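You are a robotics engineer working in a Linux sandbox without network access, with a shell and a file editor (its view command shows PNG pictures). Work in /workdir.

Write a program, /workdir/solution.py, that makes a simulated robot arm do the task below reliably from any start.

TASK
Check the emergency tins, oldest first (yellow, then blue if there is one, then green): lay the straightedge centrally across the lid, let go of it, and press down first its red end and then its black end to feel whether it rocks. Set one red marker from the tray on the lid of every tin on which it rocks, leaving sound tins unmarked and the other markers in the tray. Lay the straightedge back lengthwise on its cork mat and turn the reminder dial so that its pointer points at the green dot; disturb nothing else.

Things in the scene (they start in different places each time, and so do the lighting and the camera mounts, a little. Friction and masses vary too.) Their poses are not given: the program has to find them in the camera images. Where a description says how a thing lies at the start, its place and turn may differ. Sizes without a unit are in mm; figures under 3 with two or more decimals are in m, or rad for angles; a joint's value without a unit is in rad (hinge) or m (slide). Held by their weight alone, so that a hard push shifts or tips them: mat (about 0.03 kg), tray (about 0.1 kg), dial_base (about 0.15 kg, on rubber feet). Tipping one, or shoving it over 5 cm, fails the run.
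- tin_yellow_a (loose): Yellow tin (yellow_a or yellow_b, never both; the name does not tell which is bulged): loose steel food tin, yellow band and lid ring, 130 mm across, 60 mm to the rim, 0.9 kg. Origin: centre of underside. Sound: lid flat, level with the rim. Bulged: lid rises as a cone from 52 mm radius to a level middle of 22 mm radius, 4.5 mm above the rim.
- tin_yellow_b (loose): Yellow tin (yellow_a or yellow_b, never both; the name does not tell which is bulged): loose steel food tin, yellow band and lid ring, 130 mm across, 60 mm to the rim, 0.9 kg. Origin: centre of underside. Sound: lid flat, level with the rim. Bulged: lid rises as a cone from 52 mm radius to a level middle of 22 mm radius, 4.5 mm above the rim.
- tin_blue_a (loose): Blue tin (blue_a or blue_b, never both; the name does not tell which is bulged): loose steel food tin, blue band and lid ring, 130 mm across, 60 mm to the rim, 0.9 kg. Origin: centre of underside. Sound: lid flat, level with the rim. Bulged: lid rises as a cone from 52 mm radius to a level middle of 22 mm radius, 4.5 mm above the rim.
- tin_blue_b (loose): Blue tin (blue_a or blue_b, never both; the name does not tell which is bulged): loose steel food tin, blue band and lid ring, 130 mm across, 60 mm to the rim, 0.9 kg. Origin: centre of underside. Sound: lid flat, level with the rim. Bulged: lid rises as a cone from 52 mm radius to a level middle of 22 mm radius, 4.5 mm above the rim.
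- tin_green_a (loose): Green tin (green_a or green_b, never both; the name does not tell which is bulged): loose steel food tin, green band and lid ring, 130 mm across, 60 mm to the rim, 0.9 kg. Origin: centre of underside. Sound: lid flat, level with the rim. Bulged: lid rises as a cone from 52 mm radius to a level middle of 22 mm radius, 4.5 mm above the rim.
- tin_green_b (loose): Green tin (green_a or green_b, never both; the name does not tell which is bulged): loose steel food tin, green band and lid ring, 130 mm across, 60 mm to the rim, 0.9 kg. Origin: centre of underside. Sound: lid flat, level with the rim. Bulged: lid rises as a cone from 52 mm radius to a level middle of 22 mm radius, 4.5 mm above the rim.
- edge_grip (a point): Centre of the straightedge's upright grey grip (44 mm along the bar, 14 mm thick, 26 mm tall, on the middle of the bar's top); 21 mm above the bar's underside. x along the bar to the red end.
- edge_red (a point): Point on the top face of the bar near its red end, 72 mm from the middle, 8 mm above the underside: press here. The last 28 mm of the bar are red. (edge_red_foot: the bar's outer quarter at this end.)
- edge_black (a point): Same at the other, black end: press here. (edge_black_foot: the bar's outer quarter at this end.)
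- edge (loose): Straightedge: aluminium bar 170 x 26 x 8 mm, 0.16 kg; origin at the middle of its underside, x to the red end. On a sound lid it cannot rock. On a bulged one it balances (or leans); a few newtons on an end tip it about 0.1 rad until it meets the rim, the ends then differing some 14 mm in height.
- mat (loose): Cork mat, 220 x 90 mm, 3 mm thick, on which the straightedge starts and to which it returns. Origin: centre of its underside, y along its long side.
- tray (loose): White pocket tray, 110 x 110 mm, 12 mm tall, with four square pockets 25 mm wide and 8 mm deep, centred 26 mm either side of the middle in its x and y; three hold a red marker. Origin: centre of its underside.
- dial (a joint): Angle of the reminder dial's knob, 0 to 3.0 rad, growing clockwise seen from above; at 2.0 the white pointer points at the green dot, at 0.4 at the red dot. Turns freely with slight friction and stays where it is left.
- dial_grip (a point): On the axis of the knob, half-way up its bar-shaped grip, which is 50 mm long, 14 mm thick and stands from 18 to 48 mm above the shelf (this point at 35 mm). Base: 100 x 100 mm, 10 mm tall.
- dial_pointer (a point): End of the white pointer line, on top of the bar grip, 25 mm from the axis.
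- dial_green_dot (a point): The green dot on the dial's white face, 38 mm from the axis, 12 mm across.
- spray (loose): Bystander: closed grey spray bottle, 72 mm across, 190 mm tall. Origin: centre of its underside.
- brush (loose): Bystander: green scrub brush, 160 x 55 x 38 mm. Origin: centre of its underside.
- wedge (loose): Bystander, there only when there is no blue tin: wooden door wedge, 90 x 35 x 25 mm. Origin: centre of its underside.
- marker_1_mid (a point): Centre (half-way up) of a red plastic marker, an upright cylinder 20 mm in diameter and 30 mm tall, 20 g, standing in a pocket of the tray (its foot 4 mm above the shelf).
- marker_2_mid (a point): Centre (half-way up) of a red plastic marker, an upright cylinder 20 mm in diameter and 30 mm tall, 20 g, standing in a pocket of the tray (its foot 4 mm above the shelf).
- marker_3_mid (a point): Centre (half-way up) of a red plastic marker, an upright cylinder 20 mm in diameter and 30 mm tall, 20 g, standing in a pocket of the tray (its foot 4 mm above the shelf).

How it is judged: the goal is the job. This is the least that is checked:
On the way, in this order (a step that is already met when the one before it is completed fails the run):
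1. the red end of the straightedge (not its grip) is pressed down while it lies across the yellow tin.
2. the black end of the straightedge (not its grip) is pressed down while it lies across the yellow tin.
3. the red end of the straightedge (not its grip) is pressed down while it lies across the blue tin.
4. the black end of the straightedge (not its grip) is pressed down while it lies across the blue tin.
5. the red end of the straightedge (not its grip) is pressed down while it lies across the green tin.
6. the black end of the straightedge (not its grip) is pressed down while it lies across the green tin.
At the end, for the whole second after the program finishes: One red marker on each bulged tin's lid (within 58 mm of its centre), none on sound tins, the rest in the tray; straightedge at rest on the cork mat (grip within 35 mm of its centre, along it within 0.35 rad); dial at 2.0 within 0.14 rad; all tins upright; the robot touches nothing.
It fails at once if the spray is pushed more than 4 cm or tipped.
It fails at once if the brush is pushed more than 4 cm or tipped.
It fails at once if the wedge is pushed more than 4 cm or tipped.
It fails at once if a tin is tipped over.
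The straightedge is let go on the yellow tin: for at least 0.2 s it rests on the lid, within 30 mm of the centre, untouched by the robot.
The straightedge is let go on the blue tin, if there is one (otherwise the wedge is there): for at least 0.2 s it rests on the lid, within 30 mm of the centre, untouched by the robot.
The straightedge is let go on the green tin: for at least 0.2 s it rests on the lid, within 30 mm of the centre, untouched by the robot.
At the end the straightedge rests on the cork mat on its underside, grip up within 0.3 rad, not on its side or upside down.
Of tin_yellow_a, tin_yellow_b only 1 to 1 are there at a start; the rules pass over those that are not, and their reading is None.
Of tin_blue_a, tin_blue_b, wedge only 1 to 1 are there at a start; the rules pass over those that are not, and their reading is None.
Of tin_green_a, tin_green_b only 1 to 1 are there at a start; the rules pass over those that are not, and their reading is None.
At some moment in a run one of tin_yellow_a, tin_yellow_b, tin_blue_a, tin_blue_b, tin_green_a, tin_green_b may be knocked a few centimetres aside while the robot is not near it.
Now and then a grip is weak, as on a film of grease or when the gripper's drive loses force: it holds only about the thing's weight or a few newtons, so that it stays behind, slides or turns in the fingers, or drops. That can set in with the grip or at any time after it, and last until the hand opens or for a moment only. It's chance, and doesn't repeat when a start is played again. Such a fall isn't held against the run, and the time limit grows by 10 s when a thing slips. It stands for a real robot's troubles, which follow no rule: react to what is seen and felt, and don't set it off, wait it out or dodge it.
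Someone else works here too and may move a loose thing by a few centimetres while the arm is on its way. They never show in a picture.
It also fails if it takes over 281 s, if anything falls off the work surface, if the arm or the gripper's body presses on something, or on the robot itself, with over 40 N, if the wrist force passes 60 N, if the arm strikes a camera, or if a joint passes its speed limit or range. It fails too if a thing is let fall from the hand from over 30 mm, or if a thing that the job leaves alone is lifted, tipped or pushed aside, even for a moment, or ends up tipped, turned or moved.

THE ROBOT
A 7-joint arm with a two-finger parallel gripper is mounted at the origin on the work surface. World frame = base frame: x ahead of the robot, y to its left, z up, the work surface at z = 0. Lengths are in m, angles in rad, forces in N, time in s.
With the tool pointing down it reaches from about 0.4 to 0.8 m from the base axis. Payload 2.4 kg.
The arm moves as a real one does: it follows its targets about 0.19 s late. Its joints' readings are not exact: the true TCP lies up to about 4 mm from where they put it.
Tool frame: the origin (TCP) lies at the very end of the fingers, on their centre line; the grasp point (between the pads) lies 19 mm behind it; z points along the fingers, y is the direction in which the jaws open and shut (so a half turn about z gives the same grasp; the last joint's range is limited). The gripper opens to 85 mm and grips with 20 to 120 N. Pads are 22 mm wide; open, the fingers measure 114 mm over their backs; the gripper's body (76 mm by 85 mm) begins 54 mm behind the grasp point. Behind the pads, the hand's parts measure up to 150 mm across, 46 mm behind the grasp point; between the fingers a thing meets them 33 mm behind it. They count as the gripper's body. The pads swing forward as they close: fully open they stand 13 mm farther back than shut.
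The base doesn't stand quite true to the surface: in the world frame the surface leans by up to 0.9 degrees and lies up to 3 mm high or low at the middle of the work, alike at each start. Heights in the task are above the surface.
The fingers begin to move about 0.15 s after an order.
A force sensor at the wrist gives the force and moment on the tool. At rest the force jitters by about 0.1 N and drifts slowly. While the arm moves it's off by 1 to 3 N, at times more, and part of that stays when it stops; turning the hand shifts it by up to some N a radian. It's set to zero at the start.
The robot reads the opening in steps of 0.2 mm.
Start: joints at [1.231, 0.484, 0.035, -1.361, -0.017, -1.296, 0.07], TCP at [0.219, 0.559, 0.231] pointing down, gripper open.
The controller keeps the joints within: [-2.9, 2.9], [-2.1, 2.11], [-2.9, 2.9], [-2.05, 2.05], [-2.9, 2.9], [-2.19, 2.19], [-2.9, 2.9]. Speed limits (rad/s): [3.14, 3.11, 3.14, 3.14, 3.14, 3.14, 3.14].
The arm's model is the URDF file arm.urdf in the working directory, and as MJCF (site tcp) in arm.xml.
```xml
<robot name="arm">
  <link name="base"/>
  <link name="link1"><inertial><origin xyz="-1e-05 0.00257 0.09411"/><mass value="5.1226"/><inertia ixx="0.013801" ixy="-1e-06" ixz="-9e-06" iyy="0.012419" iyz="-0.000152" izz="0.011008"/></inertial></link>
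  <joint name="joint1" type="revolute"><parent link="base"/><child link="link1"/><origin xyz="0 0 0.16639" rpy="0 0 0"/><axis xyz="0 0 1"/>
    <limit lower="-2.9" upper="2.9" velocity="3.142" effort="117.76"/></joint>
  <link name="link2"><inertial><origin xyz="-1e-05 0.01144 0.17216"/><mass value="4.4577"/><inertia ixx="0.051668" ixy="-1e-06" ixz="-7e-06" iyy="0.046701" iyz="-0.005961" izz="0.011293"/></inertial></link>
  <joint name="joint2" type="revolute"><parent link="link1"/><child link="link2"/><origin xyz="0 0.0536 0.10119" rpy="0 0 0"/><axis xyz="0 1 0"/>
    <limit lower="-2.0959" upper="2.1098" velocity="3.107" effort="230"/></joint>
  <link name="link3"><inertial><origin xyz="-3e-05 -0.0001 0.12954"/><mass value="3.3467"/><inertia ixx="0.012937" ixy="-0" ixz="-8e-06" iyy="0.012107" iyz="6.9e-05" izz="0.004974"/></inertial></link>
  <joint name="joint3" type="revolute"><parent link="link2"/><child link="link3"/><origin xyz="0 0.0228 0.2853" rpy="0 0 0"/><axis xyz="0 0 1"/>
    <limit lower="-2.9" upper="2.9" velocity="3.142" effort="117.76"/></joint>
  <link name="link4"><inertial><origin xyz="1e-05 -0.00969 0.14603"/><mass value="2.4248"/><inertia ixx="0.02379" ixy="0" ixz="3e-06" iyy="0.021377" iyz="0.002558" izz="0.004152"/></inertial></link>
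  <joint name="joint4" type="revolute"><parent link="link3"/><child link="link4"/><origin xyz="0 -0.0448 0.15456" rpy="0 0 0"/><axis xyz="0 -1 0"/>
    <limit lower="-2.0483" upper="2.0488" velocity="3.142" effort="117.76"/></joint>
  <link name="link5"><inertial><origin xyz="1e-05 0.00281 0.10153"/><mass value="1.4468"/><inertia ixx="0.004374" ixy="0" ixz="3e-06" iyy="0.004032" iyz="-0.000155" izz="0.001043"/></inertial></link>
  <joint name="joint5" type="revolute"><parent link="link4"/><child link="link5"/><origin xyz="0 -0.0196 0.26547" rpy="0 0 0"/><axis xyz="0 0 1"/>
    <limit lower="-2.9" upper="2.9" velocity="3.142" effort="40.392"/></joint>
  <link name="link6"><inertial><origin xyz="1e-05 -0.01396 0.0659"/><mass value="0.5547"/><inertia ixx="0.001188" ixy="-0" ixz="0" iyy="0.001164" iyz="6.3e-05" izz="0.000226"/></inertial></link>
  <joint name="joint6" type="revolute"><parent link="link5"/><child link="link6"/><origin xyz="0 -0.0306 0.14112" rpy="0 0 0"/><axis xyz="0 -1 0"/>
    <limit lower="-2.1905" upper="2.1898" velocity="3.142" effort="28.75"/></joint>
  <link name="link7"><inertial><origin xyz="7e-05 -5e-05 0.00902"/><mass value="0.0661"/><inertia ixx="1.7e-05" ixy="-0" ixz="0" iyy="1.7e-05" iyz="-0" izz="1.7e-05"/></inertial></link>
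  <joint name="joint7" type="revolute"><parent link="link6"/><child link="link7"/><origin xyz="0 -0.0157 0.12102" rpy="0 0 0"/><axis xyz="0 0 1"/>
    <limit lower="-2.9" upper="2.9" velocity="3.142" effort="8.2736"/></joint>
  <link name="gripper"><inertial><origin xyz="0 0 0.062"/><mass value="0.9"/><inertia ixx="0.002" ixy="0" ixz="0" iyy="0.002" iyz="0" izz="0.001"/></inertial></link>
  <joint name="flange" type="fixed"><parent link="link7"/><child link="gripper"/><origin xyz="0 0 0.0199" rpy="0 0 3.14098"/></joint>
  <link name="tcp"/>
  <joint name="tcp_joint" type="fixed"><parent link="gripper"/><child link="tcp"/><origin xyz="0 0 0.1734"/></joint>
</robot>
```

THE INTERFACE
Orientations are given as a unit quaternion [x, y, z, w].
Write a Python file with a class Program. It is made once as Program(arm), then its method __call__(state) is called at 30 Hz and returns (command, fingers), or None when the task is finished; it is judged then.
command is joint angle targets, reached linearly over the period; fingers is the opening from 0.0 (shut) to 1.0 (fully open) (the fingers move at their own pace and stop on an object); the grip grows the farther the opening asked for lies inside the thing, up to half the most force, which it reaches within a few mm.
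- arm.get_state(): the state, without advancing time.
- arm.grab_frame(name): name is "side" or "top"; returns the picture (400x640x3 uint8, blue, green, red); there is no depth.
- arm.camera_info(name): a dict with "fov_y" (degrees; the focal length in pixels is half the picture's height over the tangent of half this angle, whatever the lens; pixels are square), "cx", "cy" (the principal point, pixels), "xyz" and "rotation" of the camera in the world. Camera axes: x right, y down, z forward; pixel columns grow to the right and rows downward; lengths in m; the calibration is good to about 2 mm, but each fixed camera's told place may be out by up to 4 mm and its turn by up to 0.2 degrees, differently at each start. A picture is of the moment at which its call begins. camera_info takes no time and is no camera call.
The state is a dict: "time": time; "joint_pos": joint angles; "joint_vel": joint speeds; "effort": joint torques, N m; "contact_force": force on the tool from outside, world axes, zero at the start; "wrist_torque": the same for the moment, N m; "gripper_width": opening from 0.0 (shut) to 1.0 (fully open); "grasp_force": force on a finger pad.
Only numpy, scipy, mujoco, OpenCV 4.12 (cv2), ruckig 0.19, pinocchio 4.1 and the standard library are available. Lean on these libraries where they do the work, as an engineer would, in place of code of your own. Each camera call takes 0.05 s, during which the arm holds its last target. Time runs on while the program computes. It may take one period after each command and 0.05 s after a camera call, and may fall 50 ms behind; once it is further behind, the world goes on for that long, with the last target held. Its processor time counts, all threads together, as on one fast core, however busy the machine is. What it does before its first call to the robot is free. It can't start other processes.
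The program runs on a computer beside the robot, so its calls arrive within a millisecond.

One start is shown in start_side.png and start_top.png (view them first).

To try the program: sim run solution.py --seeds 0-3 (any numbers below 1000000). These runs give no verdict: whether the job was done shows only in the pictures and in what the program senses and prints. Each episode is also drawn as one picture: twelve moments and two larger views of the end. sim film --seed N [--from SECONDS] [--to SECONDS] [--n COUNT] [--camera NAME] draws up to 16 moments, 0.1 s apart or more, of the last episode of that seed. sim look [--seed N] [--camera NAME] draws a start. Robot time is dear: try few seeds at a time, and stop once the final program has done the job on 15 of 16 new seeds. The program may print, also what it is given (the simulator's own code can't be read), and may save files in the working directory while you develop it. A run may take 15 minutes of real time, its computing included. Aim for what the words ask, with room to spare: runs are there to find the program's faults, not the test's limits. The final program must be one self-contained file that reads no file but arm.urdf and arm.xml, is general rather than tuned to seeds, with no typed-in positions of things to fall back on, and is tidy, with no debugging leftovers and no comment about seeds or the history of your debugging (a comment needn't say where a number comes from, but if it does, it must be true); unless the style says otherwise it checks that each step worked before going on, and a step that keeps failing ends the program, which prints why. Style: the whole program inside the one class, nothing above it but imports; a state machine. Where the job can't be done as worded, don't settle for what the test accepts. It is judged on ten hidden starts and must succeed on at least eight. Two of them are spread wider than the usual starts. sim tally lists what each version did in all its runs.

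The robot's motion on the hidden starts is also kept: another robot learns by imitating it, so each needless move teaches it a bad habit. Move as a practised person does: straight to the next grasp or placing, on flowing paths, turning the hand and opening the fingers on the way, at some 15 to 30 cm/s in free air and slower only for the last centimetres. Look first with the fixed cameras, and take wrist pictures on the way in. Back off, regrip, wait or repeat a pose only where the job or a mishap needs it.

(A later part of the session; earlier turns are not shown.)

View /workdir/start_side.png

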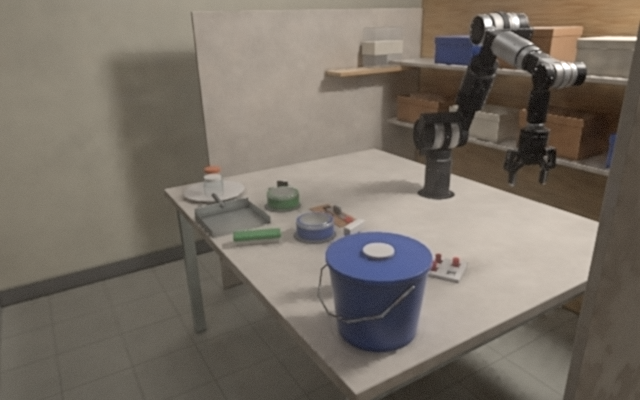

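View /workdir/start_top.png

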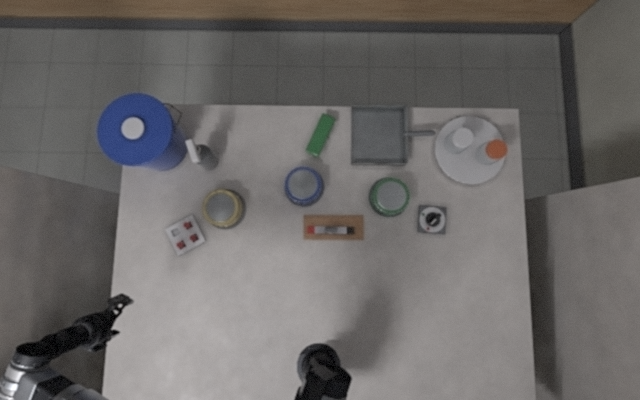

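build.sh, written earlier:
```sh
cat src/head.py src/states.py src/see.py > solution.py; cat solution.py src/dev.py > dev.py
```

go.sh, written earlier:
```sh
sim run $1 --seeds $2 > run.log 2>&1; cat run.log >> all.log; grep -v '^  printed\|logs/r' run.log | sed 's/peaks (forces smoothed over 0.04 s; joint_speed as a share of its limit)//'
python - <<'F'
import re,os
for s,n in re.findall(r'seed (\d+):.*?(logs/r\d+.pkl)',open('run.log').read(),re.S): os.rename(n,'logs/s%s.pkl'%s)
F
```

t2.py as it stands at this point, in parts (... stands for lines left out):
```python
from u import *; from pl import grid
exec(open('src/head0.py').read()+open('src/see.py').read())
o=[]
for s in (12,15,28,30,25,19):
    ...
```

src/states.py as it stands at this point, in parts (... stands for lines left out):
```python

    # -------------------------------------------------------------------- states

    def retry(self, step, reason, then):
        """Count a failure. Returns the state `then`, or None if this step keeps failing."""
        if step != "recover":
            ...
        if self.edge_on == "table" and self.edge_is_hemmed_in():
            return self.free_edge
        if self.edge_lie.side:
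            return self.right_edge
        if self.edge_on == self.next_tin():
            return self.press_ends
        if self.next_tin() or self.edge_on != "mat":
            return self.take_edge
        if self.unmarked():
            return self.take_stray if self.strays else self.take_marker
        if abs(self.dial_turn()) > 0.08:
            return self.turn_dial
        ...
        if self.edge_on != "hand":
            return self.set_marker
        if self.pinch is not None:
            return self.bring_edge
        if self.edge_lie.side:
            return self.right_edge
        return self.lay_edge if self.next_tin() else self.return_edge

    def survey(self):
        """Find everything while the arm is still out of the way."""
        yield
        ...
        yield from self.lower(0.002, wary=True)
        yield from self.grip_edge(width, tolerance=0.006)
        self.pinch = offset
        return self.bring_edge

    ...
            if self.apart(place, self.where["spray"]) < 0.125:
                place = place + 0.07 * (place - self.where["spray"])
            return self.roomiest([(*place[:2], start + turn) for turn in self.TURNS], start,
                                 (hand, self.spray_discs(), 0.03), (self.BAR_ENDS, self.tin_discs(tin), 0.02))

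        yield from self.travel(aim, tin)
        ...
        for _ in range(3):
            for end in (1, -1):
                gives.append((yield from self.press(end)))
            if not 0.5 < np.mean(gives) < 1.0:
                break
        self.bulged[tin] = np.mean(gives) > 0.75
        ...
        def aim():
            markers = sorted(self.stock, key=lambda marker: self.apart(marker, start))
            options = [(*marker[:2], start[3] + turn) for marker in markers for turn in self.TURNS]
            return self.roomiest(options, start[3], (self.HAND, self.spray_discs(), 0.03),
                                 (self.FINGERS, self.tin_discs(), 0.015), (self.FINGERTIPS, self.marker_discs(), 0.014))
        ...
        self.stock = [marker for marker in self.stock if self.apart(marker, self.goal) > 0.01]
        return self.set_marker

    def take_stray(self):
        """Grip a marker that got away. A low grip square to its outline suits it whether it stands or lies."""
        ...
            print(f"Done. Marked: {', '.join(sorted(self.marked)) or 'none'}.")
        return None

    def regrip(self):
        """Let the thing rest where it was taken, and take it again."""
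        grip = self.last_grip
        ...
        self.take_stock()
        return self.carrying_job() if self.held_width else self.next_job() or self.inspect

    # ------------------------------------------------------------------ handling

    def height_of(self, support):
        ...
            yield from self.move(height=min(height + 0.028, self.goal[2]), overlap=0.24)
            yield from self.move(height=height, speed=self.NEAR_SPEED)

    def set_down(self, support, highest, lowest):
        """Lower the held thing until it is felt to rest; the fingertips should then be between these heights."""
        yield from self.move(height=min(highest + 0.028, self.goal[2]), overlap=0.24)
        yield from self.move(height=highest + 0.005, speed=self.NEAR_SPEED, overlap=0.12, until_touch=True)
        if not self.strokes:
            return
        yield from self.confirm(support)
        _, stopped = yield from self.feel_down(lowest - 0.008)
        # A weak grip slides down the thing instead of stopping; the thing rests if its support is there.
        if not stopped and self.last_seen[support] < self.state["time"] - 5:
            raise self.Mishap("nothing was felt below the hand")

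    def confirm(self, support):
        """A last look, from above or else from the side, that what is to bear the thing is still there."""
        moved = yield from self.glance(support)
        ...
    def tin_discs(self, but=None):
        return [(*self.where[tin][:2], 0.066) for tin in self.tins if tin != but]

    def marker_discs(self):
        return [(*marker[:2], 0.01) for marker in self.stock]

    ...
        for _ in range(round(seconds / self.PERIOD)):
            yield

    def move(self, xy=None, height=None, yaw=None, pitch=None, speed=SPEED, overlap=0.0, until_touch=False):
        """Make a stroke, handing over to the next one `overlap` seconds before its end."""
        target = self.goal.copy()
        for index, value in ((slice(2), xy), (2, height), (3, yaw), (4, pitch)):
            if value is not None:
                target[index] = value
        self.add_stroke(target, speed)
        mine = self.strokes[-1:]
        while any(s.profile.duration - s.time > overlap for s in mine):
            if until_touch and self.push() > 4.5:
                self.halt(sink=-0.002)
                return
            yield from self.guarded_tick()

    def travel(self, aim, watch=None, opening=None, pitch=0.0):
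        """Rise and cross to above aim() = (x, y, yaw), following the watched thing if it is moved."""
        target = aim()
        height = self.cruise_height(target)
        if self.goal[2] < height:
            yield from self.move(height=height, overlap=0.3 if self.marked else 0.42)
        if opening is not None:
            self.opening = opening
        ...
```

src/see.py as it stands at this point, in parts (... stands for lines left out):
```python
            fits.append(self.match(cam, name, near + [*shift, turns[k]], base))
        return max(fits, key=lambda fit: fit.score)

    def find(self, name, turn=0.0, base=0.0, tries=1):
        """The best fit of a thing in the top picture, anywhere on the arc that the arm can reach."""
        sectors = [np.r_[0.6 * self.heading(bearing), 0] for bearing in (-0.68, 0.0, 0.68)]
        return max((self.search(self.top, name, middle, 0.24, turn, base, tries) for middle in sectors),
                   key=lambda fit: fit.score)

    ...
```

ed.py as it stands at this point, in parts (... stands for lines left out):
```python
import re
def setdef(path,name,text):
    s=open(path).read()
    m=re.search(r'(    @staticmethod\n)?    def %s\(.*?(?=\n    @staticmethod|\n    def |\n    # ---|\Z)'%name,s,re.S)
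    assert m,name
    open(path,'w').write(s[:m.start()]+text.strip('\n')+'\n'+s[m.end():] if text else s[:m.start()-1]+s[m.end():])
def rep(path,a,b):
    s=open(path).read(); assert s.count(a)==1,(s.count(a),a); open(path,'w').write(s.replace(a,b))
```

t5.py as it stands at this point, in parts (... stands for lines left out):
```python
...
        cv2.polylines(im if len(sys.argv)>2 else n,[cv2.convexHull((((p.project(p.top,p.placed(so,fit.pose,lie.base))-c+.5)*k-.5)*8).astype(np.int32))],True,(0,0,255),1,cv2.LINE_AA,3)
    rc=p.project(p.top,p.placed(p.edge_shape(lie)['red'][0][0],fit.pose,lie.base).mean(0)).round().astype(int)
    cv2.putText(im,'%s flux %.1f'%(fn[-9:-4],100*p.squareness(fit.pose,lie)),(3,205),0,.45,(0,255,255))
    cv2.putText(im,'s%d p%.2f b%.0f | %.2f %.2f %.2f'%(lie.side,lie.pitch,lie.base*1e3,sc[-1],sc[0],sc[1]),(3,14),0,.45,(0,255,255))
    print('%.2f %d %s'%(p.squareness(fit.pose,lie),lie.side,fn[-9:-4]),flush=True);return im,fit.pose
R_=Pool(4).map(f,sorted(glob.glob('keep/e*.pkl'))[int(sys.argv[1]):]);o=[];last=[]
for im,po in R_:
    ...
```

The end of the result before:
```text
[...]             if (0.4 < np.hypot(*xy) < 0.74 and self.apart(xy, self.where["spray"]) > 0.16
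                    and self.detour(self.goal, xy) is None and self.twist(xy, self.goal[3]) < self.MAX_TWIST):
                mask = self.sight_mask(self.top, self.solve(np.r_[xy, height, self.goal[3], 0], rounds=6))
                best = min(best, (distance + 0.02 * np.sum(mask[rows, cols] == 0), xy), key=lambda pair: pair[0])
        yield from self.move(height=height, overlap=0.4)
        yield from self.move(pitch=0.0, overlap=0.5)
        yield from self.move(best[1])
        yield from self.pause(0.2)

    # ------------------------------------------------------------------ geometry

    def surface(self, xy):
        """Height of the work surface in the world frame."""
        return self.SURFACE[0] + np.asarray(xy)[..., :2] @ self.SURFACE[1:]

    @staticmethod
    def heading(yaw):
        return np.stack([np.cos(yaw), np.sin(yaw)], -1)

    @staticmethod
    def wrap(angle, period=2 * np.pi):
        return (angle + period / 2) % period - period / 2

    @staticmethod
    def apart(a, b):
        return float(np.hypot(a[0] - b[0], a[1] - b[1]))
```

```bash
cd /workdir; python - <<'E'
from ed import *
H,S,P='src/head.py','src/states.py','src/see.py'
setdef(S,'move','''
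    def move(self, xy=None, height=None, yaw=None, pitch=None, speed=SPEED, overlap=0.0, until_touch=False):
        """Make a stroke, handing over to the next one `overlap` seconds before its end."""
        target = self.goal.copy()
        for index, value in ((slice(2), xy), (2, height), (3, yaw), (4, pitch)):
            if value is not None:
                target[index] = value
        self.add_stroke(target, speed)
        return (yield from self.follow(overlap, until_touch))

    def follow(self, overlap, until_touch=False):
        """Let the latest stroke run until `overlap` seconds before its end. Returns whether a touch ended it."""
        latest = self.strokes[-1:]
        while any(stroke.profile.duration - stroke.time > overlap for stroke in latest):
            if until_touch and self.push() > 4.5:
                self.halt(sink=-0.002)
                return True
            yield from self.guarded_tick()
        return False
''')
setdef(S,'set_down','''
    def set_down(self, support, highest, lowest):
        """Lower the held thing until it is felt to rest, as expected with the fingertips between these heights."""
        yield from self.move(height=highest + 0.028, overlap=0.24)
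        yield from self.move(height=highest + 0.005, speed=self.NEAR_SPEED, overlap=0.48)
        yield from self.confirm(support)
        if (yield from self.follow(0.12, until_touch=True)):
            return
        _, stopped = yield from self.feel_down(lowest - 0.009)
        # A weak grip slides down the thing instead of stopping; the thing rests if its support is there.
        if not stopped and self.last_seen[support] < self.state["time"] - 5:
            raise self.Mishap("nothing was felt below the hand")
''')
rep(S,'        return (yield from self.follow(overlap, until_touch))','        yield from self.follow(overlap, until_touch)')
rep(S,'''            if not 0.5 < np.mean(gives) < 1.0:''','''            if self.apart(self.where["edge"], self.where[tin]) > 0.018:
                raise self.Mishap("the straightedge is off the middle of the lid")
            if not 0.5 < np.mean(gives) < 0.95:''')
rep(S,'> 0.75\n','> 0.72\n')
rep(P,'0.6 * self.heading(bearing)','0.62 * self.heading(bearing)');rep(P,'middle, 0.24, turn, base, tries)','middle, 0.28, turn)');rep(P,'def find(self, name, turn=0.0, base=0.0, tries=1)','def find(self, name, turn=0.0)')
def cut(path,name):
    s=open(path).read();m=re.search(r'    def %s\(.*?(?=\n    @staticmethod|\n    def |\n    # ---|\Z)'%name,s,re.S)
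    open(path,'w').write(s[:m.start()-1]+s[m.end():]);return m.group(0)+'\n'
t=''.join(cut(S,n) for n in('free_edge','bring_edge','right_edge','take_stray'))
rep(S,'    # ------------------------------------------------------------------ handling',t+'    # ------------------------------------------------------------------ handling')
rep(S,'    def regrip(','    # ----------------------------------------------------- states after a mishap\n\n    def regrip(')
rep(S,'    # -------------------------------------------------------------------- states\n','    # --------------------------------------------------------------- transitions\n')
rep(S,'    def survey(','    # -------------------------------------------------------------------- states\n\n    def survey(')
t=cut(S,'spray_discs');rep(S,'    def marker_discs',t+'    def marker_discs')
rep('t5.py','sc[-1],sc[0],sc[1]','fit.score,0,0');rep('t5.py',"lie.side,fn[-9:-4])","lie.side,'%.2f %.1f'%(fit.score,lie.pitch))")
E
sh build.sh; python t5.py 0 | sort | tr '\n' '|'; awk 'length>120{print FILENAME": "FNR}' src/head.py src/states.py src/see.py; sh go.sh drop_e.py 5-8 | grep -v 'fallen score\|drawn' | sed 's/np.float64//g' | cut -c1-150
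```

```bash
cd /workdir; cat src/see.py
```

```text
0.44 -1 0.49 0.0|0.50 -1 0.57 0.0|0.51 -1 0.51 0.0|0.59 -1 0.48 0.0|0.61 -1 0.57 0.0|0.62 -1 0.26 0.0|0.63 -1 0.21 0.0|0.65 -1 0.64 0.0|0.65 -1 0.65 0.0|0.66 -1 0.69 0.0|0.66 -1 0.74 0.0|0.68 -1 0.58 0.0|0.69 -1 0.61 0.0|0.69 -1 0.63 0.0|0.70 -1 0.60 0.0|0.70 -1 0.64 0.0|0.70 1 0.72 0.0|0.71 -1 0.57 0.0|0.71 -1 0.59 0.0|0.72 -1 0.59 0.0|0.73 -1 0.47 0.0|0.73 -1 0.59 0.0|0.73 -1 0.62 0.0|0.74 1 0.52 0.0|0.74 1 0.55 0.0|0.75 1 0.46 0.0|0.76 1 0.63 0.0|0.77 -1 0.62 0.0|0.78 1 0.60 0.0|0.78 1 0.60 0.0|0.78 1 0.61 0.0|0.78 1 0.62 0.0|0.79 1 0.60 0.0|0.79 1 0.63 0.0|0.79 1 0.64 0.0|0.79 1 0.66 0.0|0.80 -1 0.62 0.0|0.80 -1 0.63 0.0|0.80 1 0.64 0.0|0.80 1 0.64 0.0|0.81 -1 0.63 0.0|0.81 1 0.65 0.0|0.82 -1 0.57 0.0|0.82 -1 0.63 0.0|0.82 1 0.65 0.0|0.83 -1 0.61 0.0|0.83 1 0.63 0.0|0.84 1 0.63 0.0|0.85 1 0.59 0.0|0.85 1 0.63 0.0|0.85 1 0.63 0.0|0.87 1 0.48 -0.1|0.87 1 0.60 0.0|0.95 0 0.49 -0.1|0.95 0 0.75 0.0|0.95 0 0.78 0.0|0.95 0 0.79 0.0|0.96 0 0.74 0.0|0.96 0 0.74 0.0|0.96 0 0.75 0.0|0.96 0 0.78 0.0|0.96 0 0.78 0.0|0.97 0 0.72 0.0|0.97 0 0.74 0.0|0.97 0 0.77 0.0|0.98 0 0.68 0.0|0.98 0 0.68 0.0|0.98 0 0.71 0.0|0.98 0 0.72 0.0|0.98 0 0.75 0.0|0.98 0 0.76 0.0|0.98 0 0.76 0.0|0.99 0 0.72 0.0|0.99 0 0.73 0.0|0.99 0 0.73 0.0|0.99 0 0.77 0.0|1.00 0 0.72 0.0|1.00 0 0.74 0.0|1.00 0 0.74 0.0|1.00 0 0.76 0.0|1.00 0 0.79 0.0|1.00 0 0.79 0.0|1.00 0 0.80 0.0|1.00 0 0.82 0.0|1.00 0 0.82 0.0|1.01 0 0.73 0.0|1.01 0 0.74 0.0|1.01 0 0.75 0.0|1.01 0 0.76 0.0|1.01 0 0.77 0.0|1.01 0 0.82 0.0|1.02 0 0.69 0.0|1.02 0 0.78 0.0|1.02 0 0.81 0.0|1.03 0 0.68 0.0|1.03 0 0.75 0.0|1.04 0 0.79 0.0|1.04 0 0.83 0.0|1.05 0 0.82 0.0|1.05 0 0.83 0.0|1.05 0 0.83 0.0|1.07 0 0.69 0.0|1.08 0 0.51 -0.1|1.36 0 0.21 0.4|105 74|2.95 0 0.22 0.4|src/states.py: 574
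src/see.py: 60
src/see.py: 79
src/see.py: 344
src/see.py: 369
src/see.py: 425
src/see.py: 435
seed 5: ran (107.72 s, 11.48 s of it while the program computed)
  : {'wrist_N': 24.61, 'joint_speed': 0.7}; upsets: ['tin_green_b knocked at 57.9 s']
    6.4 s, lay_edge: the thing slipped out of the fingers.
      edge table [ 0.472 -0.014 -4.731] namespace(base=(0.0), pitch=(0.0), side=-1)
    21.0 s, right_edge: the straightedge lay on its side.
      edge table [ 0.44  -0.03  -6.275] namespace(base=(0.0), pitch=(0.0), side=0)
      rel yellow 33.4 s z 77.5
    36.8 s, lay_edge: the thing slipped out of the fingers.
      38.5 moved mat [-0.005 -0.     0.029]
      edge table [ 0.602 -0.141 -6.048] namespace(base=(0.0), pitch=(0.0), side=1)
    51.8 s, free_edge: the straightedge lay against a tin.
      edge table [ 5.220e-01  4.000e-03 -4.766e+00] namespace(base=(0.0), pitch=(0.0), side=1)
      62.1 moved green [ 0.017 -0.037  0.   ]
    67.0 s, right_edge: the straightedge lay on its side.
      edge table [ 0.501  0.029 -6.274] namespace(base=(0.0), pitch=(0.0), side=0)
      rel blue 79.2 s z 71.3
    82.8 s, lay_edge: the thing slipped out of the fingers.
      edge table [ 0.617  0.187 -6.691] namespace(base=(0.0), pitch=(0.0), side=0)
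      rel green 93.2 s z 79.2
      rel mat 98.6 s z 15.3
      edge mat [ 5.180e-01  5.000e-03 -7.926e+00] namespace(base=0.003, pitch=0.0, side=0)
    Done. Marked: none.
    END dial err 0.008 edge-mat 0.1 mm -0.01 (score 0.88) edge-hand [-0.   0.1] herr 0.0 ['-', '-', '-']
seed 6: ran (62.18 s, 4.67 s of it while the program computed)
  : {'wrist_N': 13.77, 'joint_speed': 0.6}; upsets: ['tin_yellow_a knocked at 20.4 s']
    7.1 s, lay_edge: the thing slipped out of the fingers.
      edge table [ 0.654  0.022 -1.547] namespace(base=(0.06225), pitch=(0.0), side=0)
      rel yellow 15.4 s z 76.7
    17.6 s, lift: the grip gave way.
      rel green 21.1 s z 81.4
      23.7 moved yellow [0.014 0.059 0.   ]
    24.8 s, return_edge: the thing slipped out of the fingers.
      edge table [ 0.595 -0.062 -1.363] namespace(base=(0.0), pitch=(0.0), side=-1)
    39.4 s, right_edge: the straightedge lay on its side.
      edge table [ 0.431 -0.089 -0.153] namespace(base=(0.0), pitch=(0.0), side=0)
      rel mat 52.0 s z 16.6
      60.7 moved dial [-0.005  0.001  0.006]
      edge mat [ 0.507 -0.032 -1.421] namespace(base=0.003, pitch=0.0, side=0)
    Done. Marked: none.
    END dial err -0.010 edge-mat 6.1 mm -0.04 (score 0.79) edge-hand [1.5 5.1] herr 0.0 ['-', '-', '-']
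seed 7: ran (101.06 s, 8.99 s of it while the program computed)
  : {'wrist_N': 28.48, 'joint_speed': 0.46}; upsets: ['tin_blue_a knocked at 32.8 s']
      rel yellow 6.8 s z 86.8
      rel blue 11.7 s z 81.4
    15.0 s, lay_edge: the thing slipped out of the fingers.
      edge table [ 0.565 -0.094 -4.61 ] namespace(base=(0.0), pitch=(0.0), side=0)
    22.8 s, free_edge: the fingers closed to 12 mm, not 26 mm.
      edge table [ 0.565 -0.094 -4.612] namespace(base=(0.0), pitch=(0.0), side=0)
    31.0 s, free_edge: the fingers closed to 12 mm, not 26 mm.
      33.8 moved blue [-0.047 -0.024  0.   ]
      edge table [ 0.566 -0.094 -4.592] namespace(base=(0.0), pitch=(0.0), side=0)
    44.6 s, free_edge: the straightedge lay against a tin.
      edge mat [ 0.49   0.115 -4.543] namespace(base=0.003, pitch=(0.0), side=0)
    51.8 s, lay_edge: the thing slipped out of the fingers.
      edge mat [ 0.487  0.114 -4.553] namespace(base=0.003, pitch=(0.0), side=0)
    59.8 s, lay_edge: the thing slipped out of the fingers.
      edge table [ 6.72e-01  3.00e-03 -4.56e+00] namespace(base=(0.06225), pitch=(0.0), side=1)
    74.8 s, right_edge: the straightedge lay on its side.
      edge table [ 0.419  0.128 -2.843] namespace(base=(0.0), pitch=(0.0), side=0)
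      rel green 87.6 s z 74.9
      rel mat 92.4 s z 20.2
      99.6 moved dial [-0.005  0.    -0.018]
      edge mat [ 0.49   0.118 -1.397] namespace(base=0.003, pitch=0.0, side=0)
    Done. Marked: none.
    END dial err 0.016 edge-mat 3.2 mm -0.00 (score 0.80) edge-hand [-0.9  3.2] herr 0.0 ['-', '-', '-']
seed 8: ran (50.96 s, 2.67 s of it while the program computed)
  : {'wrist_N': 21.05, 'joint_speed': 0.47}; upsets: ['tin_green_b knocked at 16.1 s']
    6.8 s, lay_edge: the thing slipped out of the fingers.
      edge table [ 0.587 -0.096  4.282] namespace(base=(0.06225), pitch=(0.0), side=0)
      rel yellow 15.4 s z 76.7
      18.0 moved green [0.005 0.07  0.   ]
      rel blue 19.2 s z 93.1
    19.4 s, lay_edge: the straightedge had shifted in the fingers.
      edge blue [0.672 0.033 4.278] namespace(base=0.06225, pitch=0.0, side=0)
      rel green 27.2 s z 81.4
      30.6 moved mat [-0.039 -0.11  -0.219]
    30.7 s, return_edge: the thing slipped out of the fingers.
      edge table [0.556 0.275 4.601] namespace(base=(0.0), pitch=(0.0), side=0)
      rel mat 41.8 s z 17.4
      edge mat [0.471 0.    4.275] namespace(base=0.003, pitch=0.0, side=0)
    Done. Marked: none.
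    END dial err 0.007 edge-mat 1.5 mm -0.00 (score 0.86) edge-hand [-0.8 -1.7] herr 0.0 ['-', '-', '-']
4 run
```

```text

    # ------------------------------------------------------------------ geometry

    def surface(self, xy):
        """Height of the work surface in the world frame."""
        return self.SURFACE[0] + np.asarray(xy)[..., :2] @ self.SURFACE[1:]

    @staticmethod
    def heading(yaw):
        return np.stack([np.cos(yaw), np.sin(yaw)], -1)

    @staticmethod
    def wrap(angle, period=2 * np.pi):
        return (angle + period / 2) % period - period / 2

    @staticmethod
    def apart(a, b):
        return float(np.hypot(a[0] - b[0], a[1] - b[1]))

    @staticmethod
    def box(x0, x1, half_width, z0, z1):
        return np.array(list(itertools.product((x0, x1), (-half_width, half_width), (z0, z1))))

    def cylinder(self, radius, z0, z1):
        rim = radius * self.heading(np.linspace(0, 2 * np.pi, 32, endpoint=False))
        return np.vstack([np.c_[rim, np.full(len(rim), z)] for z in (z0, z1)])

    def placed(self, points, pose, base=0.0):
        """World points of a shape at pose (x, y, yaw), standing `base` above the surface."""
        c, s = self.heading(pose[2])
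        return points @ [[c, s, 0], [-s, c, 0], [0, 0, 1]] + [*pose[:2], self.surface(pose) + base]

    @staticmethod
    def lie(base, pitch=0.0, side=0):
        """How the straightedge lies: the height of its middle, the dip of its red end, and 0 if it is
        upright, else 1 or -1 for having fallen over to its right or its left."""
        return SimpleNamespace(base=base, pitch=pitch, side=side)

    def edge_shape(self, lie):
        def solid(*sizes):
            points = self.box(*sizes)
            if lie.side:
                points = Rotation.from_euler("x", 1.8 * lie.side).apply(points) + [0, 0.016 * lie.side, 0.0145]
            return Rotation.from_euler("y", lie.pitch).apply(points)

        red_end, black_end = solid(0.057, 0.085, 0.013, 0, 0.008), solid(-0.085, -0.057, 0.013, 0, 0.008)
        bar, grip = solid(-0.057, 0.057, 0.013, 0, 0.008), solid(-0.022, 0.022, 0.007, 0.008, 0.034)
        return {"red": [(red_end, 1)], "light": [(bar, 0.4), (red_end, -0.7), (black_end, -1), (grip, -0.4)]}

    def lay_of(self, pose, guess):
        """Of the ways in which the straightedge can rest on the things under a pose, the nearest to a guess."""
        pitches, along = np.meshgrid(np.linspace(-1.1, 1.1, 45), np.linspace(-0.085, 0.085, 69), indexing="ij")
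        bar = pose[:2] + 0.012 * guess.side * self.heading(pose[2] + np.pi / 2)
        xy = bar + (along * np.cos(pitches))[..., None] * self.heading(pose[2])
        props = [(self.where[tin], 0.065, self.height_of(tin)) for tin in self.tins]
        props += [(self.where["dial"], 0.02, 0.048), (self.where["dial"], 0.055, 0.01)]
        props += [(marker, 0.016, 0.034) for marker in self.stock] + [(at, 0.033, 0.012) for at in self.pockets]
        ground = np.max([top * (np.linalg.norm(xy - at[:2], axis=2) < radius) for at, radius, top in props], 0)
        bases = (ground + along * np.sin(pitches)).max(1)
        rests = [self.lie(bases[i], pitches[i, 0], guess.side) for i in np.flatnonzero(bases == minimum_filter1d(bases, 5))]
        return min(rests, key=lambda rest: abs(rest.base - guess.base) + 0.06 * abs(rest.pitch - guess.pitch))

    def make_shapes(self):
        """How each thing looks: for each telltale colour, convex solids and their ink, painted in order."""
        box, cylinder = self.box, self.cylinder
        spray_head = box(-0.037, 0.037, 0.011, 0.182, 0.19)
        green_dot, red_dot = (cylinder(0.006, 0.011, 0.011) + [*0.038 * self.heading(a), 0] for a in (0.0, 1.6))
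        shapes = {tin: {tin: [(cylinder(0.065, 0.012, 0.06), 1), (cylinder(0.052, 0.06, 0.06), 0)]}
                  for tin in self.TINS}
        shapes.update(
            mat={"cork": [(box(-0.11, 0.11, 0.045, 0, 0.003), 1), (box(-0.08, 0.08, 0.02, 0, 0.003), 0.6)]},
            edge=self.edge_shape(self.lie(0)),
            marker={"red": [(cylinder(0.01, 0, 0.03), 1)]},
            fallen_marker={"red": [(cylinder(0.01, -0.015, 0.015)[:, ::-1] + [0, 0, 0.01], 1)]},
            dial={"light": [(box(-0.05, 0.05, 0.05, 0, 0.01) @ Rotation.from_euler("z", -2.0).as_matrix(), -0.5),
                            (cylinder(0.046, 0.011, 0.011), 0.2), (cylinder(0.025, 0.011, 0.02), -1)],
                  "green_red": [(green_dot, 1), (red_dot, -1)]},
            knob={"light": [(cylinder(0.034, 0.011, 0.011), 0.01), (cylinder(0.025, 0.011, 0.018), -1),
                            (box(-0.025, 0.025, 0.007, 0.018, 0.048), -1), (box(0.002, 0.025, 0.002, 0.048, 0.049), 0.3)]},
            spray={"light": [(cylinder(0.036, 0, 0.12), -1), (spray_head, 0.8)], "streak": [(spray_head, 1)]})
        return shapes

    # -------------------------------------------------------------------- seeing

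    def make_camera(self, name):
        info = self.arm.camera_info(name)
        return SimpleNamespace(
            name=name, xyz=np.array(info["xyz"]), axes=Rotation.from_quat(info["rotation"]).as_matrix(),
            focal=self.PICTURE[0] / 2 / np.tan(np.radians(info["fov_y"]) / 2),
            centre=np.array([info["cx"], info["cy"]]),
            unblocked=np.ones(self.PICTURE, np.uint8), image=None, visible=None)

    @staticmethod
    def project(cam, points):
        local = (points - cam.xyz) @ cam.axes
        return (local[..., :2] / local[..., 2:] * cam.focal + cam.centre).astype(np.float32)

    @staticmethod
    def unproject(cam, pixel, z):
        """The pose (x, y, 0) at which a pixel's ray meets the height z."""
        ray = cam.axes @ [*(pixel - cam.centre) / cam.focal, 1]
        return np.r_[(cam.xyz + ray * (z - cam.xyz[2]) / ray[2])[:2], 0]

    def sample(self, cam, xy, height):
        """Colours seen at a two-dimensional array of places, `height` above the surface."""
        pixels = self.project(cam, np.dstack([xy, self.surface(xy) + height]))
        return cv2.remap(cam.image, pixels, None, cv2.INTER_CUBIC)

    def snap(self, cam, frames=1):
        """Take a picture, scaled so that the bare table is (1, 1, 1)."""
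        cam.visible = self.sight_mask(cam, self.state["joint_pos"])
        cam.image = sum(self.arm.grab_frame(cam.name).astype(np.float32) for _ in range(frames))
        table = self.sample(cam, np.dstack(np.mgrid[0.15:0.7:0.02, -0.55:0.25:0.02]), 0).reshape(-1, 3)
        lit = table[np.argsort(table.sum(1))[len(table) * 2 // 5:]]
        cam.image = cv2.transform(cam.image, np.diag(1 / np.median(lit, 0)))
        cam.colours = {}

    def sight_mask(self, cam, joints):
        """The pixels that neither the robot nor a tall bystander covers."""
        self.kinematics(joints)
        mask = cam.unblocked.copy()
        for ends, radius in self.capsules(self.edge_on == "hand"):
            sizes = cam.focal * radius / ((ends - cam.xyz) @ cam.axes[:, 2])
            outline = self.project(cam, ends) + sizes[:, None] * self.heading(np.arange(0, 6.28, 0.4))[:, None]
            cv2.fillConvexPoly(mask, cv2.convexHull(outline.reshape(-1, 2).astype(np.int32)), 0)
        return mask

    def unhidden(self, cam, name, pose):
        """The pixels in which a thing may show: not those of a tin in front of it, nor, for the
        colourless spray, those that belong to the other things."""
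        if cam is self.side:
            covers = [tin for tin in self.tins
                      if tin != name and self.apart(self.where[tin], cam.xyz) < self.apart(pose, cam.xyz) + 0.05]
        else:
            covers = self.tins + ["mat", "dial"] if name == "spray" else []
        mask = cam.visible.copy()
        for other in covers:
            solid, _ = next(iter(self.shapes[other].values()))[0]
            outline = self.project(cam, self.placed(solid * [1.08, 1.08, 1], self.where[other]))
            cv2.fillConvexPoly(mask, cv2.convexHull(outline.round().astype(np.int32)), 0)
        return mask

    @staticmethod
    def evidence(image, colour):
        """Strength of a colour in each pixel. Differences between channels are proof against glare."""
        b, g, r = cv2.split(image)
        if colour == "light":
            return g
        if colour == "streak":
            grey = cv2.min(cv2.min(r, g), b)
            tint = cv2.max(cv2.max(r, g), b) - grey
            return cv2.morphologyEx(grey, cv2.MORPH_TOPHAT, np.ones((11, 11))) * (tint < 0.12)
        if colour == "green_red":
            return g - r
        if colour == "yellow":
            strength = np.minimum(r, g) - b - 0.7 * np.maximum(r - g, 0)
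        elif colour == "green":
            strength = g - np.maximum(r, (r + b) / 2)
        elif colour == "blue":
            strength = b - np.maximum(r, g)
        elif colour == "red":
            strength = r - g - np.maximum(1.3 * (g - b), 0.5 * (b - g))
        else:
            strength = np.minimum(r - g, 1.4 * (g - b))
        return np.maximum(strength, 0)

    def stencils(self, cam, shape, pose, base, level, cell):
        """A shape as the camera sees it against the plane z = level: (colour, picture, weights)."""
        def outline(solid):
            rays = self.placed(solid, pose, base) - cam.xyz
            return (cam.xyz[:2] + rays[:, :2] * (level - cam.xyz[2]) / rays[:, 2:] - pose[:2]) / cell

        rim = round(0.012 / cell)
        for colour, parts in shape.items():
            outlines = [(outline(solid), ink) for solid, ink in parts]
            half = int(max(np.abs(points).max() for points, _ in outlines)) + rim + 1
            fine = np.zeros((6 * half + 3, 6 * half + 3, 2), np.float32)
            for points, ink in outlines:
                corners = np.round((3 * (points + half) + 1) * 16).astype(np.int32)
                cv2.fillConvexPoly(fine, cv2.convexHull(corners), (ink, float(ink != 0)), cv2.LINE_8, 4)
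            picture, weights = cv2.split(cv2.resize(fine, (2 * half + 1,) * 2, interpolation=cv2.INTER_AREA))
            weights = cv2.dilate(weights, cv2.getStructuringElement(cv2.MORPH_ELLIPSE, (2 * rim + 1,) * 2))
            blur = 0.0025 if colour in self.GREYS else 0.005
            yield colour, cv2.GaussianBlur(picture, (0, 0), blur / cell), weights / weights.sum()

    def correlate(self, cam, name, near, reach, turns, base, cell):
        """Correlation of a shape with the picture, and the share of it in view, for each [turn, y, x].

        Hidden pixels do not count, but the less there is in view, the lower the score.
        """
        shape = self.shapes[name]
        level = self.surface(near) + base + np.mean([s[:, 2].mean() for parts in shape.values() for s, _ in parts])
        trials = [list(self.stencils(cam, shape, near + [0, 0, turn], base, level, cell)) for turn in turns]
        steps = round(reach / cell)
        half = steps + max(len(picture) for trial in trials for _, picture, _ in trial) // 2
        corners = np.float32([[0, 0], [2, 0], [2, 2], [0, 2]]) * half
        plane = np.c_[near[:2] + (corners - half) * cell, np.full(4, level)]
        warp = cv2.getPerspectiveTransform(self.project(cam, plane), corners)
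        size = (2 * half + 1,) * 2
        visible = cv2.warpPerspective(self.unhidden(cam, name, near), warp, size).astype(np.float32)
        for colour in shape.keys() - cam.colours.keys():
            cam.colours[colour] = self.evidence(cam.image, colour)
            if colour == "green" and cam is self.top:       # keep the thin ring, lose the broad brush
                cam.colours[colour] = cv2.morphologyEx(np.minimum(cam.colours[colour], 0.16), cv2.MORPH_TOPHAT,
                                                       cv2.getStructuringElement(cv2.MORPH_ELLIPSE, (13, 13)))
        found = {colour: cv2.warpPerspective(cam.colours[colour], warp, size) * visible for colour in shape}

        def slide(image, stencil):
            cut = half - steps - len(stencil) // 2
            return cv2.matchTemplate(image[cut:len(image) - cut, cut:len(image) - cut], stencil, cv2.TM_CCORR)

        def compare(colour, model, weights):
            seen = np.maximum(slide(visible, weights), 1e-3)
            image = found[colour]
            image_mean, model_mean = slide(image, weights) / seen, slide(visible, weights * model) / seen
            image_var = slide(image * image, weights) / seen - image_mean ** 2
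            model_var = slide(visible, weights * model * model) / seen - model_mean ** 2
            shared = slide(image, weights * model) / seen - image_mean * model_mean
            faint = 0.05 if colour in self.GREYS else 0.012
            return shared * np.sqrt(seen / (np.abs(image_var) + faint ** 2) / (np.abs(model_var) + 0.002)), seen

        return np.mean([[compare(*layer) for layer in trial] for trial in trials], 1).swapaxes(0, 1)

    def match(self, cam, name, near, base=0.0):
        """The best fit of a thing close to the pose `near`, with its score and the share of it in view."""
        reach, cell = 0.012, 0.002 if cam is self.top and name != "mat" else 0.004
        turns = [0.0] if name in self.TINS + ("marker",) else np.linspace(-0.2, 0.2, 5)
        scores, seen = self.correlate(cam, name, near, reach, turns, base, cell)
        k, row, col = np.unravel_index(np.argmax(scores), scores.shape)
        shift = np.array([self.peak(scores[k, row]), self.peak(scores[k, :, col])]) * cell - reach
        turn = np.interp(self.peak(scores.max((1, 2))), range(len(turns)), turns)
        return SimpleNamespace(pose=near + [*shift, turn], score=scores[k, row, col], seen=seen[k, row, col])

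    @staticmethod
    def peak(values):
        """Index of the greatest value, refined between samples."""
        i = int(np.argmax(values))
        if i in (0, len(values) - 1):
            return i
        a, b, c = values[i - 1:i + 2]
        return i + 0.5 * (c - a) / (2 * b - a - c + 1e-9)

    def search(self, cam, name, near, reach, turn=0.0, base=0.0, tries=1):
        """The best fit of a thing within `reach` and `turn` of the pose `near`."""
        cell = 0.006
        turns = np.linspace(-turn, turn, 2 * int(np.ceil(turn / (0.13 if name == "edge" else 0.27))) + 1)
        scores, _ = self.correlate(cam, name, near, reach, turns, base, cell)
        fits = []
        for _ in range(tries):
            k, row, col = np.unravel_index(np.argmax(scores), scores.shape)
            scores[:, max(row - 5, 0):row + 6, max(col - 5, 0):col + 6] = -1
            shift = (np.array([col, row]) - scores.shape[1] // 2) * cell
            fits.append(self.match(cam, name, near + [*shift, turns[k]], base))
        return max(fits, key=lambda fit: fit.score)

    def find(self, name, turn=0.0):
        """The best fit of a thing in the top picture, anywhere on the arc that the arm can reach."""
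        sectors = [np.r_[0.62 * self.heading(bearing), 0] for bearing in (-0.68, 0.0, 0.68)]
        return max((self.search(self.top, name, middle, 0.28, turn) for middle in sectors),
                   key=lambda fit: fit.score)

    def calibrate_top(self):
        """Shift the top camera so that it sees the robot's round foot at the origin."""
< truncated lines 264-266 >
...ey = self.sample(self.top, rays[:, None] * radii[:, None], 0).mean(2)
        rise = np.gradient(cv2.GaussianBlur(grey, (15, 1), 3), axis=1)
        outline = np.interp([self.peak(row) for row in rise], range(len(radii)), radii) - self.FOOT_RADIUS
        fit = least_squares(lambda shift: rays @ shift - outline, [0, 0], loss="soft_l1", f_scale=0.0005)
        if np.median(np.abs(fit.fun)) < 0.001:
            self.top.xyz[:2] -= fit.x

    def calibrate_side(self):
        """Mask what the bucket and the spray hide from the side camera, and line it up with the top one."""
        cam = self.side
        blue = (self.evidence(cam.image, "blue") > 0.06).astype(np.uint8)
        cv2.drawContours(blue, cv2.findContours(blue, cv2.RETR_EXTERNAL, cv2.CHAIN_APPROX_SIMPLE)[0], -1, 1, -1)
        bucket = cv2.morphologyEx(blue, cv2.MORPH_OPEN, cv2.getStructuringElement(cv2.MORPH_ELLIPSE, (49, 49)))
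        spray = self.project(cam, self.placed(self.box(-0.042, 0.042, 0.025, 0, 0.19), self.where["spray"]))
        blocked = cv2.fillConvexPoly(bucket, cv2.convexHull(spray.astype(np.int32)), 1)
        cam.unblocked = 1 - cv2.dilate(blocked, np.ones((7, 7)))
        cam.visible &= cam.unblocked
        fits = {tin: self.search(cam, tin, self.where[tin], 0.03) for tin in self.tins}
        clearest = max(fits, key=lambda tin: fits[tin].score)
        if fits[clearest].score > self.GOOD_FIT:
            found, expected = (self.project(cam, np.r_[pose[:2], self.LID / 2])
                               for pose in (fits[clearest].pose, self.where[clearest]))
            cam.centre += found - expected
            self.side_sees = {tin for tin in fits if fits[tin].score > 0.5 and not self.moved_in_side_view(tin)}

    def find_bucket(self):
        """Roughly where the bucket stands, by far the largest blue thing; the spray is kept beside it."""
        blue = (self.evidence(self.top.image, "blue") > 0.1).astype(np.uint8)
        _, _, stats, centres = cv2.connectedComponentsWithStats(blue)
        return self.unproject(self.top, centres[1 + np.argmax(stats[1:, cv2.CC_STAT_AREA])], 0.2)

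    def accept(self, name, fit):
        if fit.score < self.GOOD_FIT:
            raise self.Mishap(f"not found: {name}")
        self.where[name] = fit.pose

    def track(self, name):
        """Bring a thing's pose up to date if enough of it is in view. Returns whether it has moved."""
        def good(fit):
            return fit.seen > enough and fit.score > needed

        enough, needed = (0.25, 0.42) if name in self.TINS else (0.55, 0.5) if name == "mat" else (0.9, 0.66)
        old, base = self.where[name], self.edge_lie.base if name == "edge" else 0.0
        fit = there = self.match(self.top, name, old, base)
        if not good(fit) or self.apart(fit.pose, old) > 0.008:
            fit = self.search(self.top, name, old, 0.11, 0.0 if name in self.TINS else 0.5, base)
        if not good(fit):
            if there.seen > enough and there.score < 0.4 * np.sqrt(there.seen):
                self.doubtful.add(name)
            return False
        self.doubtful.discard(name)
        self.last_seen[name] = self.state["time"]
        moved = self.apart(fit.pose, old) + 0.04 * abs(fit.pose[2] - old[2]) > (0.004 if fit.seen > 0.9 else 0.008)
        if moved:
            self.where[name] = fit.pose
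            if name == "dial":
                self.read_dial()
        return moved

    def moved_in_side_view(self, tin):
        there = self.match(self.side, tin, self.where[tin])
        best = self.search(self.side, tin, self.where[tin], 0.1)
        elsewhere = self.apart(best.pose, self.where[tin]) > 0.03 and best.score > max(0.55, there.score + 0.12)
        return elsewhere or (there.seen > 0.7 and there.score < 0.2)

    def in_stock(self, pose):
        return any(self.apart(pose, known) < 0.004 for known in self.stock)

    def in_view(self, pose, height):
        """Whether the top camera has a clear sight of a marker-sized place."""
        col, row = self.project(self.top, np.r_[pose[:2], height]).astype(int)
        return self.top.visible[row - 8:row + 9, col - 8:col + 9].all()

    def track_markers(self):
        """Follow the markers in the tray. Returns whether they have moved."""
        loose = [marker.pose for marker in self.see_markers() if not marker.tin]
        if self.strays or all(self.in_stock(pose) for pose in loose):
            return False
        if len(loose) != len(self.stock) or cdist(np.array(loose)[:, :2], np.array(self.stock)[:, :2]).min(1).max() > 0.09:
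            self.doubtful.add("markers")
            return False
        self.doubtful.discard("markers")
        self.pockets += np.mean(loose, 0) - np.mean(self.stock, 0)
        self.stock = loose
        return True

    def take_stock(self):
        """With the arm at rest and out of the way, see afresh how everything lies."""
        self.snap(self.top, frames=2)
        self.doubtful.clear()
        for name in self.tins + ["mat", "dial"]:
            self.track(name)
        fit = self.match(self.top, "dial", self.where["dial"])
        if fit.seen > 0.9 and fit.score > 0.7:
            self.where["dial"] = fit.pose
            self.read_dial()
        if self.edge_on != "hand":
            self.locate_edge()
        self.count_markers()

    def remember_background(self):
        """Keep the top picture with the straightedge painted out of it in the colour of the mat."""
        outline = self.project(self.top, self.placed(self.box(-0.104, 0.104, 0.039, 0, self.MAT), self.where["mat"]))
        mat = cv2.fillConvexPoly(np.zeros(self.PICTURE, np.uint8), cv2.convexHull(outline.round().astype(np.int32)), 1) > 0
        self.background = self.top.image.copy()
        self.background[mat] = np.median(self.background[mat], 0)

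    def red_end_pixel(self, pose, lie):
        solid, _ = self.edge_shape(lie)["red"][0]
        return self.project(self.top, self.placed(solid.mean(0), pose, lie.base)).round().astype(int)

    def squareness(self, pose, lie):
        """Width over length of the red end in the top picture: near 1 upright, less on its side."""
        col, row = self.red_end_pixel(pose, lie)
        patch = cv2.getRectSubPix(self.top.colours["red"], (17, 17), (int(col), int(row)))
        spread = np.cov(np.mgrid[:17, :17][::-1].reshape(2, -1), bias=True,
                        aweights=np.maximum(patch - 0.3 * patch.max(), 1e-9).ravel())
        along = self.red_end_pixel(pose, lie) - self.red_end_pixel(pose + [0, 0, np.pi], lie)
        across = along[::-1] * [1, -1]
        return np.sqrt((across @ spread @ across) / (along @ spread @ along))

    def novelty(self):
        """How much each pixel of the top picture differs from the background, broad shadows aside."""
        ratio = (self.top.image[..., 1] + 0.05) / (self.background[..., 1] + 0.05)
        shading = cv2.medianBlur(cv2.convertScaleAbs(ratio, alpha=128), 31) / np.float32(128)
        return np.minimum(np.abs(self.top.image - self.background * shading[..., None]).max(2), 0.2) * 2

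    def locate_edge(self):
        """Find the straightedge and tell what it lies on."""
        lie = self.edge_lie
        fit = self.match(self.top, "edge", self.where["edge"], lie.base)
        if self.edge_on != "table" and fit.seen < 0.8:
            return
        if self.edge_on == "table" or fit.score < 0.7 * np.sqrt(fit.seen):
            fit, lie = self.find_fallen_edge()
        self.shapes["edge"] = self.edge_shape(lie)
        if fit.score < 0.43:
            raise self.Mishap("the straightedge is not to be seen")
        self.where["edge"], self.edge_lie, self.edge_on = fit.pose, lie, "table"
        if not lie.side and abs(lie.pitch) < 0.12:
            mat = self.where["mat"]
            if self.apart(fit.pose, mat) < 0.025 and abs(self.wrap(fit.pose[2] - mat[2], np.pi)) < 0.22:
                self.edge_on, lie.base = "mat", self.MAT
            self.edge_on = next((t for t in self.tins if self.apart(fit.pose, self.where[t]) < 0.012), self.edge_on)

    def find_fallen_edge(self):
        """Try the ways in which the straightedge may have fallen: onto the table or a lid, aslant, on its side."""
        def suppose(lie):
            shape = self.edge_shape(lie)
            parts = shape["light"][:3] if lie.side else shape["light"]
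            surroundings = (self.box(-0.115, 0.115, 0.02, 0, 0), 0.01)
            self.shapes["edge"] = {"red": shape["red"], "light": parts,
                                   "new": [surroundings] + [(solid, 1) for solid, _ in parts]}

        def settle(pose, lie):
            for _ in range(3):
                pixel = self.project(self.top, np.r_[pose[:2], lie.base])
                lie = self.lay_of(pose, lie)
                suppose(lie)
                fit = self.match(self.top, "edge", self.unproject(self.top, pixel, lie.base) + [0, 0, pose[2]], lie.base)
                pose = fit.pose
            ends = [self.placed(solid, pose, lie.base).mean(0) for solid, _ in self.shapes["edge"]["light"][1:3]]
            if any(end[2] < 0.04 and self.lid_at(self.project(self.top, end)) for end in ends):
                fit.score -= 0.1            # that end would be hidden behind a tin
            return fit, lie

        def grip_shows(pose, lie):
            """How much the place of a fallen-over grip stands out from the strips on either side of it."""
            along, across = np.meshgrid(np.linspace(-0.05, 0.05, 21), lie.side * np.linspace(-0.012, 0.0, 4))
            xy = pose[:2] + along[..., None] * self.heading(pose[2]) + across[..., None] * self.heading(pose[2] + np.pi / 2)
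            pixels = self.project(self.top, np.dstack([xy, lie.base + 0.016 - along * np.sin(lie.pitch)]))
            strip = cv2.remap(self.top.image - self.background, pixels, None, cv2.INTER_LINEAR).mean(0)
            return min(np.linalg.norm(strip[7:14].mean(0) - flank.mean(0)) for flank in (strip[:4], strip[-4:]))

        self.top.colours["new"] = self.novelty()
        for marker in self.stock:           # not to be taken for the red end
            cv2.circle(self.top.colours["red"], self.project(self.top, np.r_[marker[:2], 0.02]).astype(int), 7, 0, -1)
        found = []
        for base, pitch in ((0, 0), (self.LID, 0), (0.045, 0.55), (0.045, -0.55)):
            suppose(self.lie(base, pitch))
            rough = self.search(self.top, "edge", self.where["edge"], 0.2, np.pi, base, tries=2).pose
            fit, lie = settle(rough, self.lie(base, pitch))
            if self.squareness(fit.pose, lie) < 0.9:
                left = np.r_[0.012 * self.heading(rough[2] + np.pi / 2), 0]
                fit, lie = max((settle(rough - side * left, self.lie(base, pitch, side)) for side in (1, -1)),
                               key=lambda pair: grip_shows(pair[0].pose, pair[1]))
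            found.append((fit, lie))
        del self.top.colours["red"]
        return max(found, key=lambda pair: pair[0].score - 0.15 * abs(pair[1].pitch))

    def count_markers(self):
        """Sort the markers into those on bulged tins, those in the tray and strays."""
        seen = self.see_markers()
        marked = {tin for tin in self.marked if not self.in_view(self.where[tin], self.LID)}
        marked -= {marker.tin for marker in seen}
        stock = [pose for pose in self.stock if not self.in_view(pose, 0.02)
                 and all(self.apart(pose, marker.pose) > 0.01 for marker in seen)]
        strays = []
        for marker in seen:
            if (self.bulged.get(marker.tin) and marker.tin not in marked
                    and self.apart(marker.pose, self.where[marker.tin]) < 0.048):
                marked.add(marker.tin)
            else:
                strays.append(marker)
        strays.sort(key=lambda marker: min((self.apart(marker.pose, pose) for pose in self.stock), default=0))
        while strays and len(stock) < len(self.stock):
            stock.append(strays.pop(0).pose)
        count = len(marked) + len(stock) + len(strays) + bool(self.held_width and self.edge_on != "hand")
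        if count != 3:
            raise self.Mishap(f"{count} markers are accounted for instead of 3")
        self.marked, self.stock, self.strays = marked, stock, strays
        for marker in strays:
            fits = [self.match(self.top, "fallen_marker", marker.pose + [0, 0, yaw], self.height_of(marker.tin) + 0.003)
                    for yaw in np.arange(0, np.pi, 0.35)]
            marker.pose = max(fits, key=lambda fit: fit.score).pose

    def read_dial(self):
        """Read the directions of the pointer and of the green dot from the top picture."""
        angles = np.radians(np.arange(360))

        def ring(radii, height):
            places = self.where["dial"][:2] + self.heading(angles) * np.array(radii)[:, None, None]
            return gaussian_filter1d(self.sample(self.top, places, height).mean(0), 5, 0, mode="wrap")

        face = ring([0.035, 0.038, 0.041], 0.011)
        greenness = (face[:, 1] - face[:, 2]) / face.mean(1)
        dots = greenness - np.roll(greenness, -round(np.degrees(1.6)))
        line = ring([0.008, 0.011, 0.014], 0.048).mean(1)
        brightest, self.green_dot = np.radians([self.peak(line), self.peak(dots)])
        knob = self.match(self.top, "knob", np.r_[self.where["dial"][:2], brightest])
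        self.pointer = (brightest + knob.pose[2]) / 2
        if self.dial_left_at is not None and abs(self.wrap(self.pointer - self.dial_left_at)) < 0.35:
            self.pointer = self.dial_left_at        # the jaws tell it more finely than the picture does

    def lid_at(self, pixel):
        """The tin whose lid shows at a pixel of the top picture, if any."""
        place = self.unproject(self.top, pixel, self.LID + self.BULGE)
        return next((tin for tin in self.tins if self.apart(place, self.where[tin]) < 0.064), None)

    def see_markers(self):
        """The markers in full view of the top camera, each with its pose and the tin that it is on, if any."""
        cam = self.top
        red = cv2.GaussianBlur(self.evidence(cam.image, "red"), (0, 0), 1)
        peaks = (red == cv2.dilate(red, np.ones((7, 7)))) & (red > 0.09) & (cam.visible > 0)
        markers = []
        for pixel in np.argwhere(peaks)[:, ::-1]:
            tin = self.lid_at(pixel)
            base = self.LID + 0.003 if tin else 0.007
            near = self.unproject(cam, pixel, base + self.MARKER_LENGTH / 2)
            if self.apart(near, self.where["dial"]) < 0.045 or not 0.25 < np.hypot(*near[:2]) < 0.85:
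                continue
            if self.edge_on != "hand" and self.apart(pixel, self.red_end_pixel(self.where["edge"], self.edge_lie)) < 6:
                continue
            fit = self.match(cam, "marker", near, base)
            if fit.seen > 0.9 and fit.score > 0.58 and all(self.apart(fit.pose, m.pose) > 0.014 for m in markers):
                markers.append(SimpleNamespace(pose=fit.pose, tin=tin))
        return markers
```

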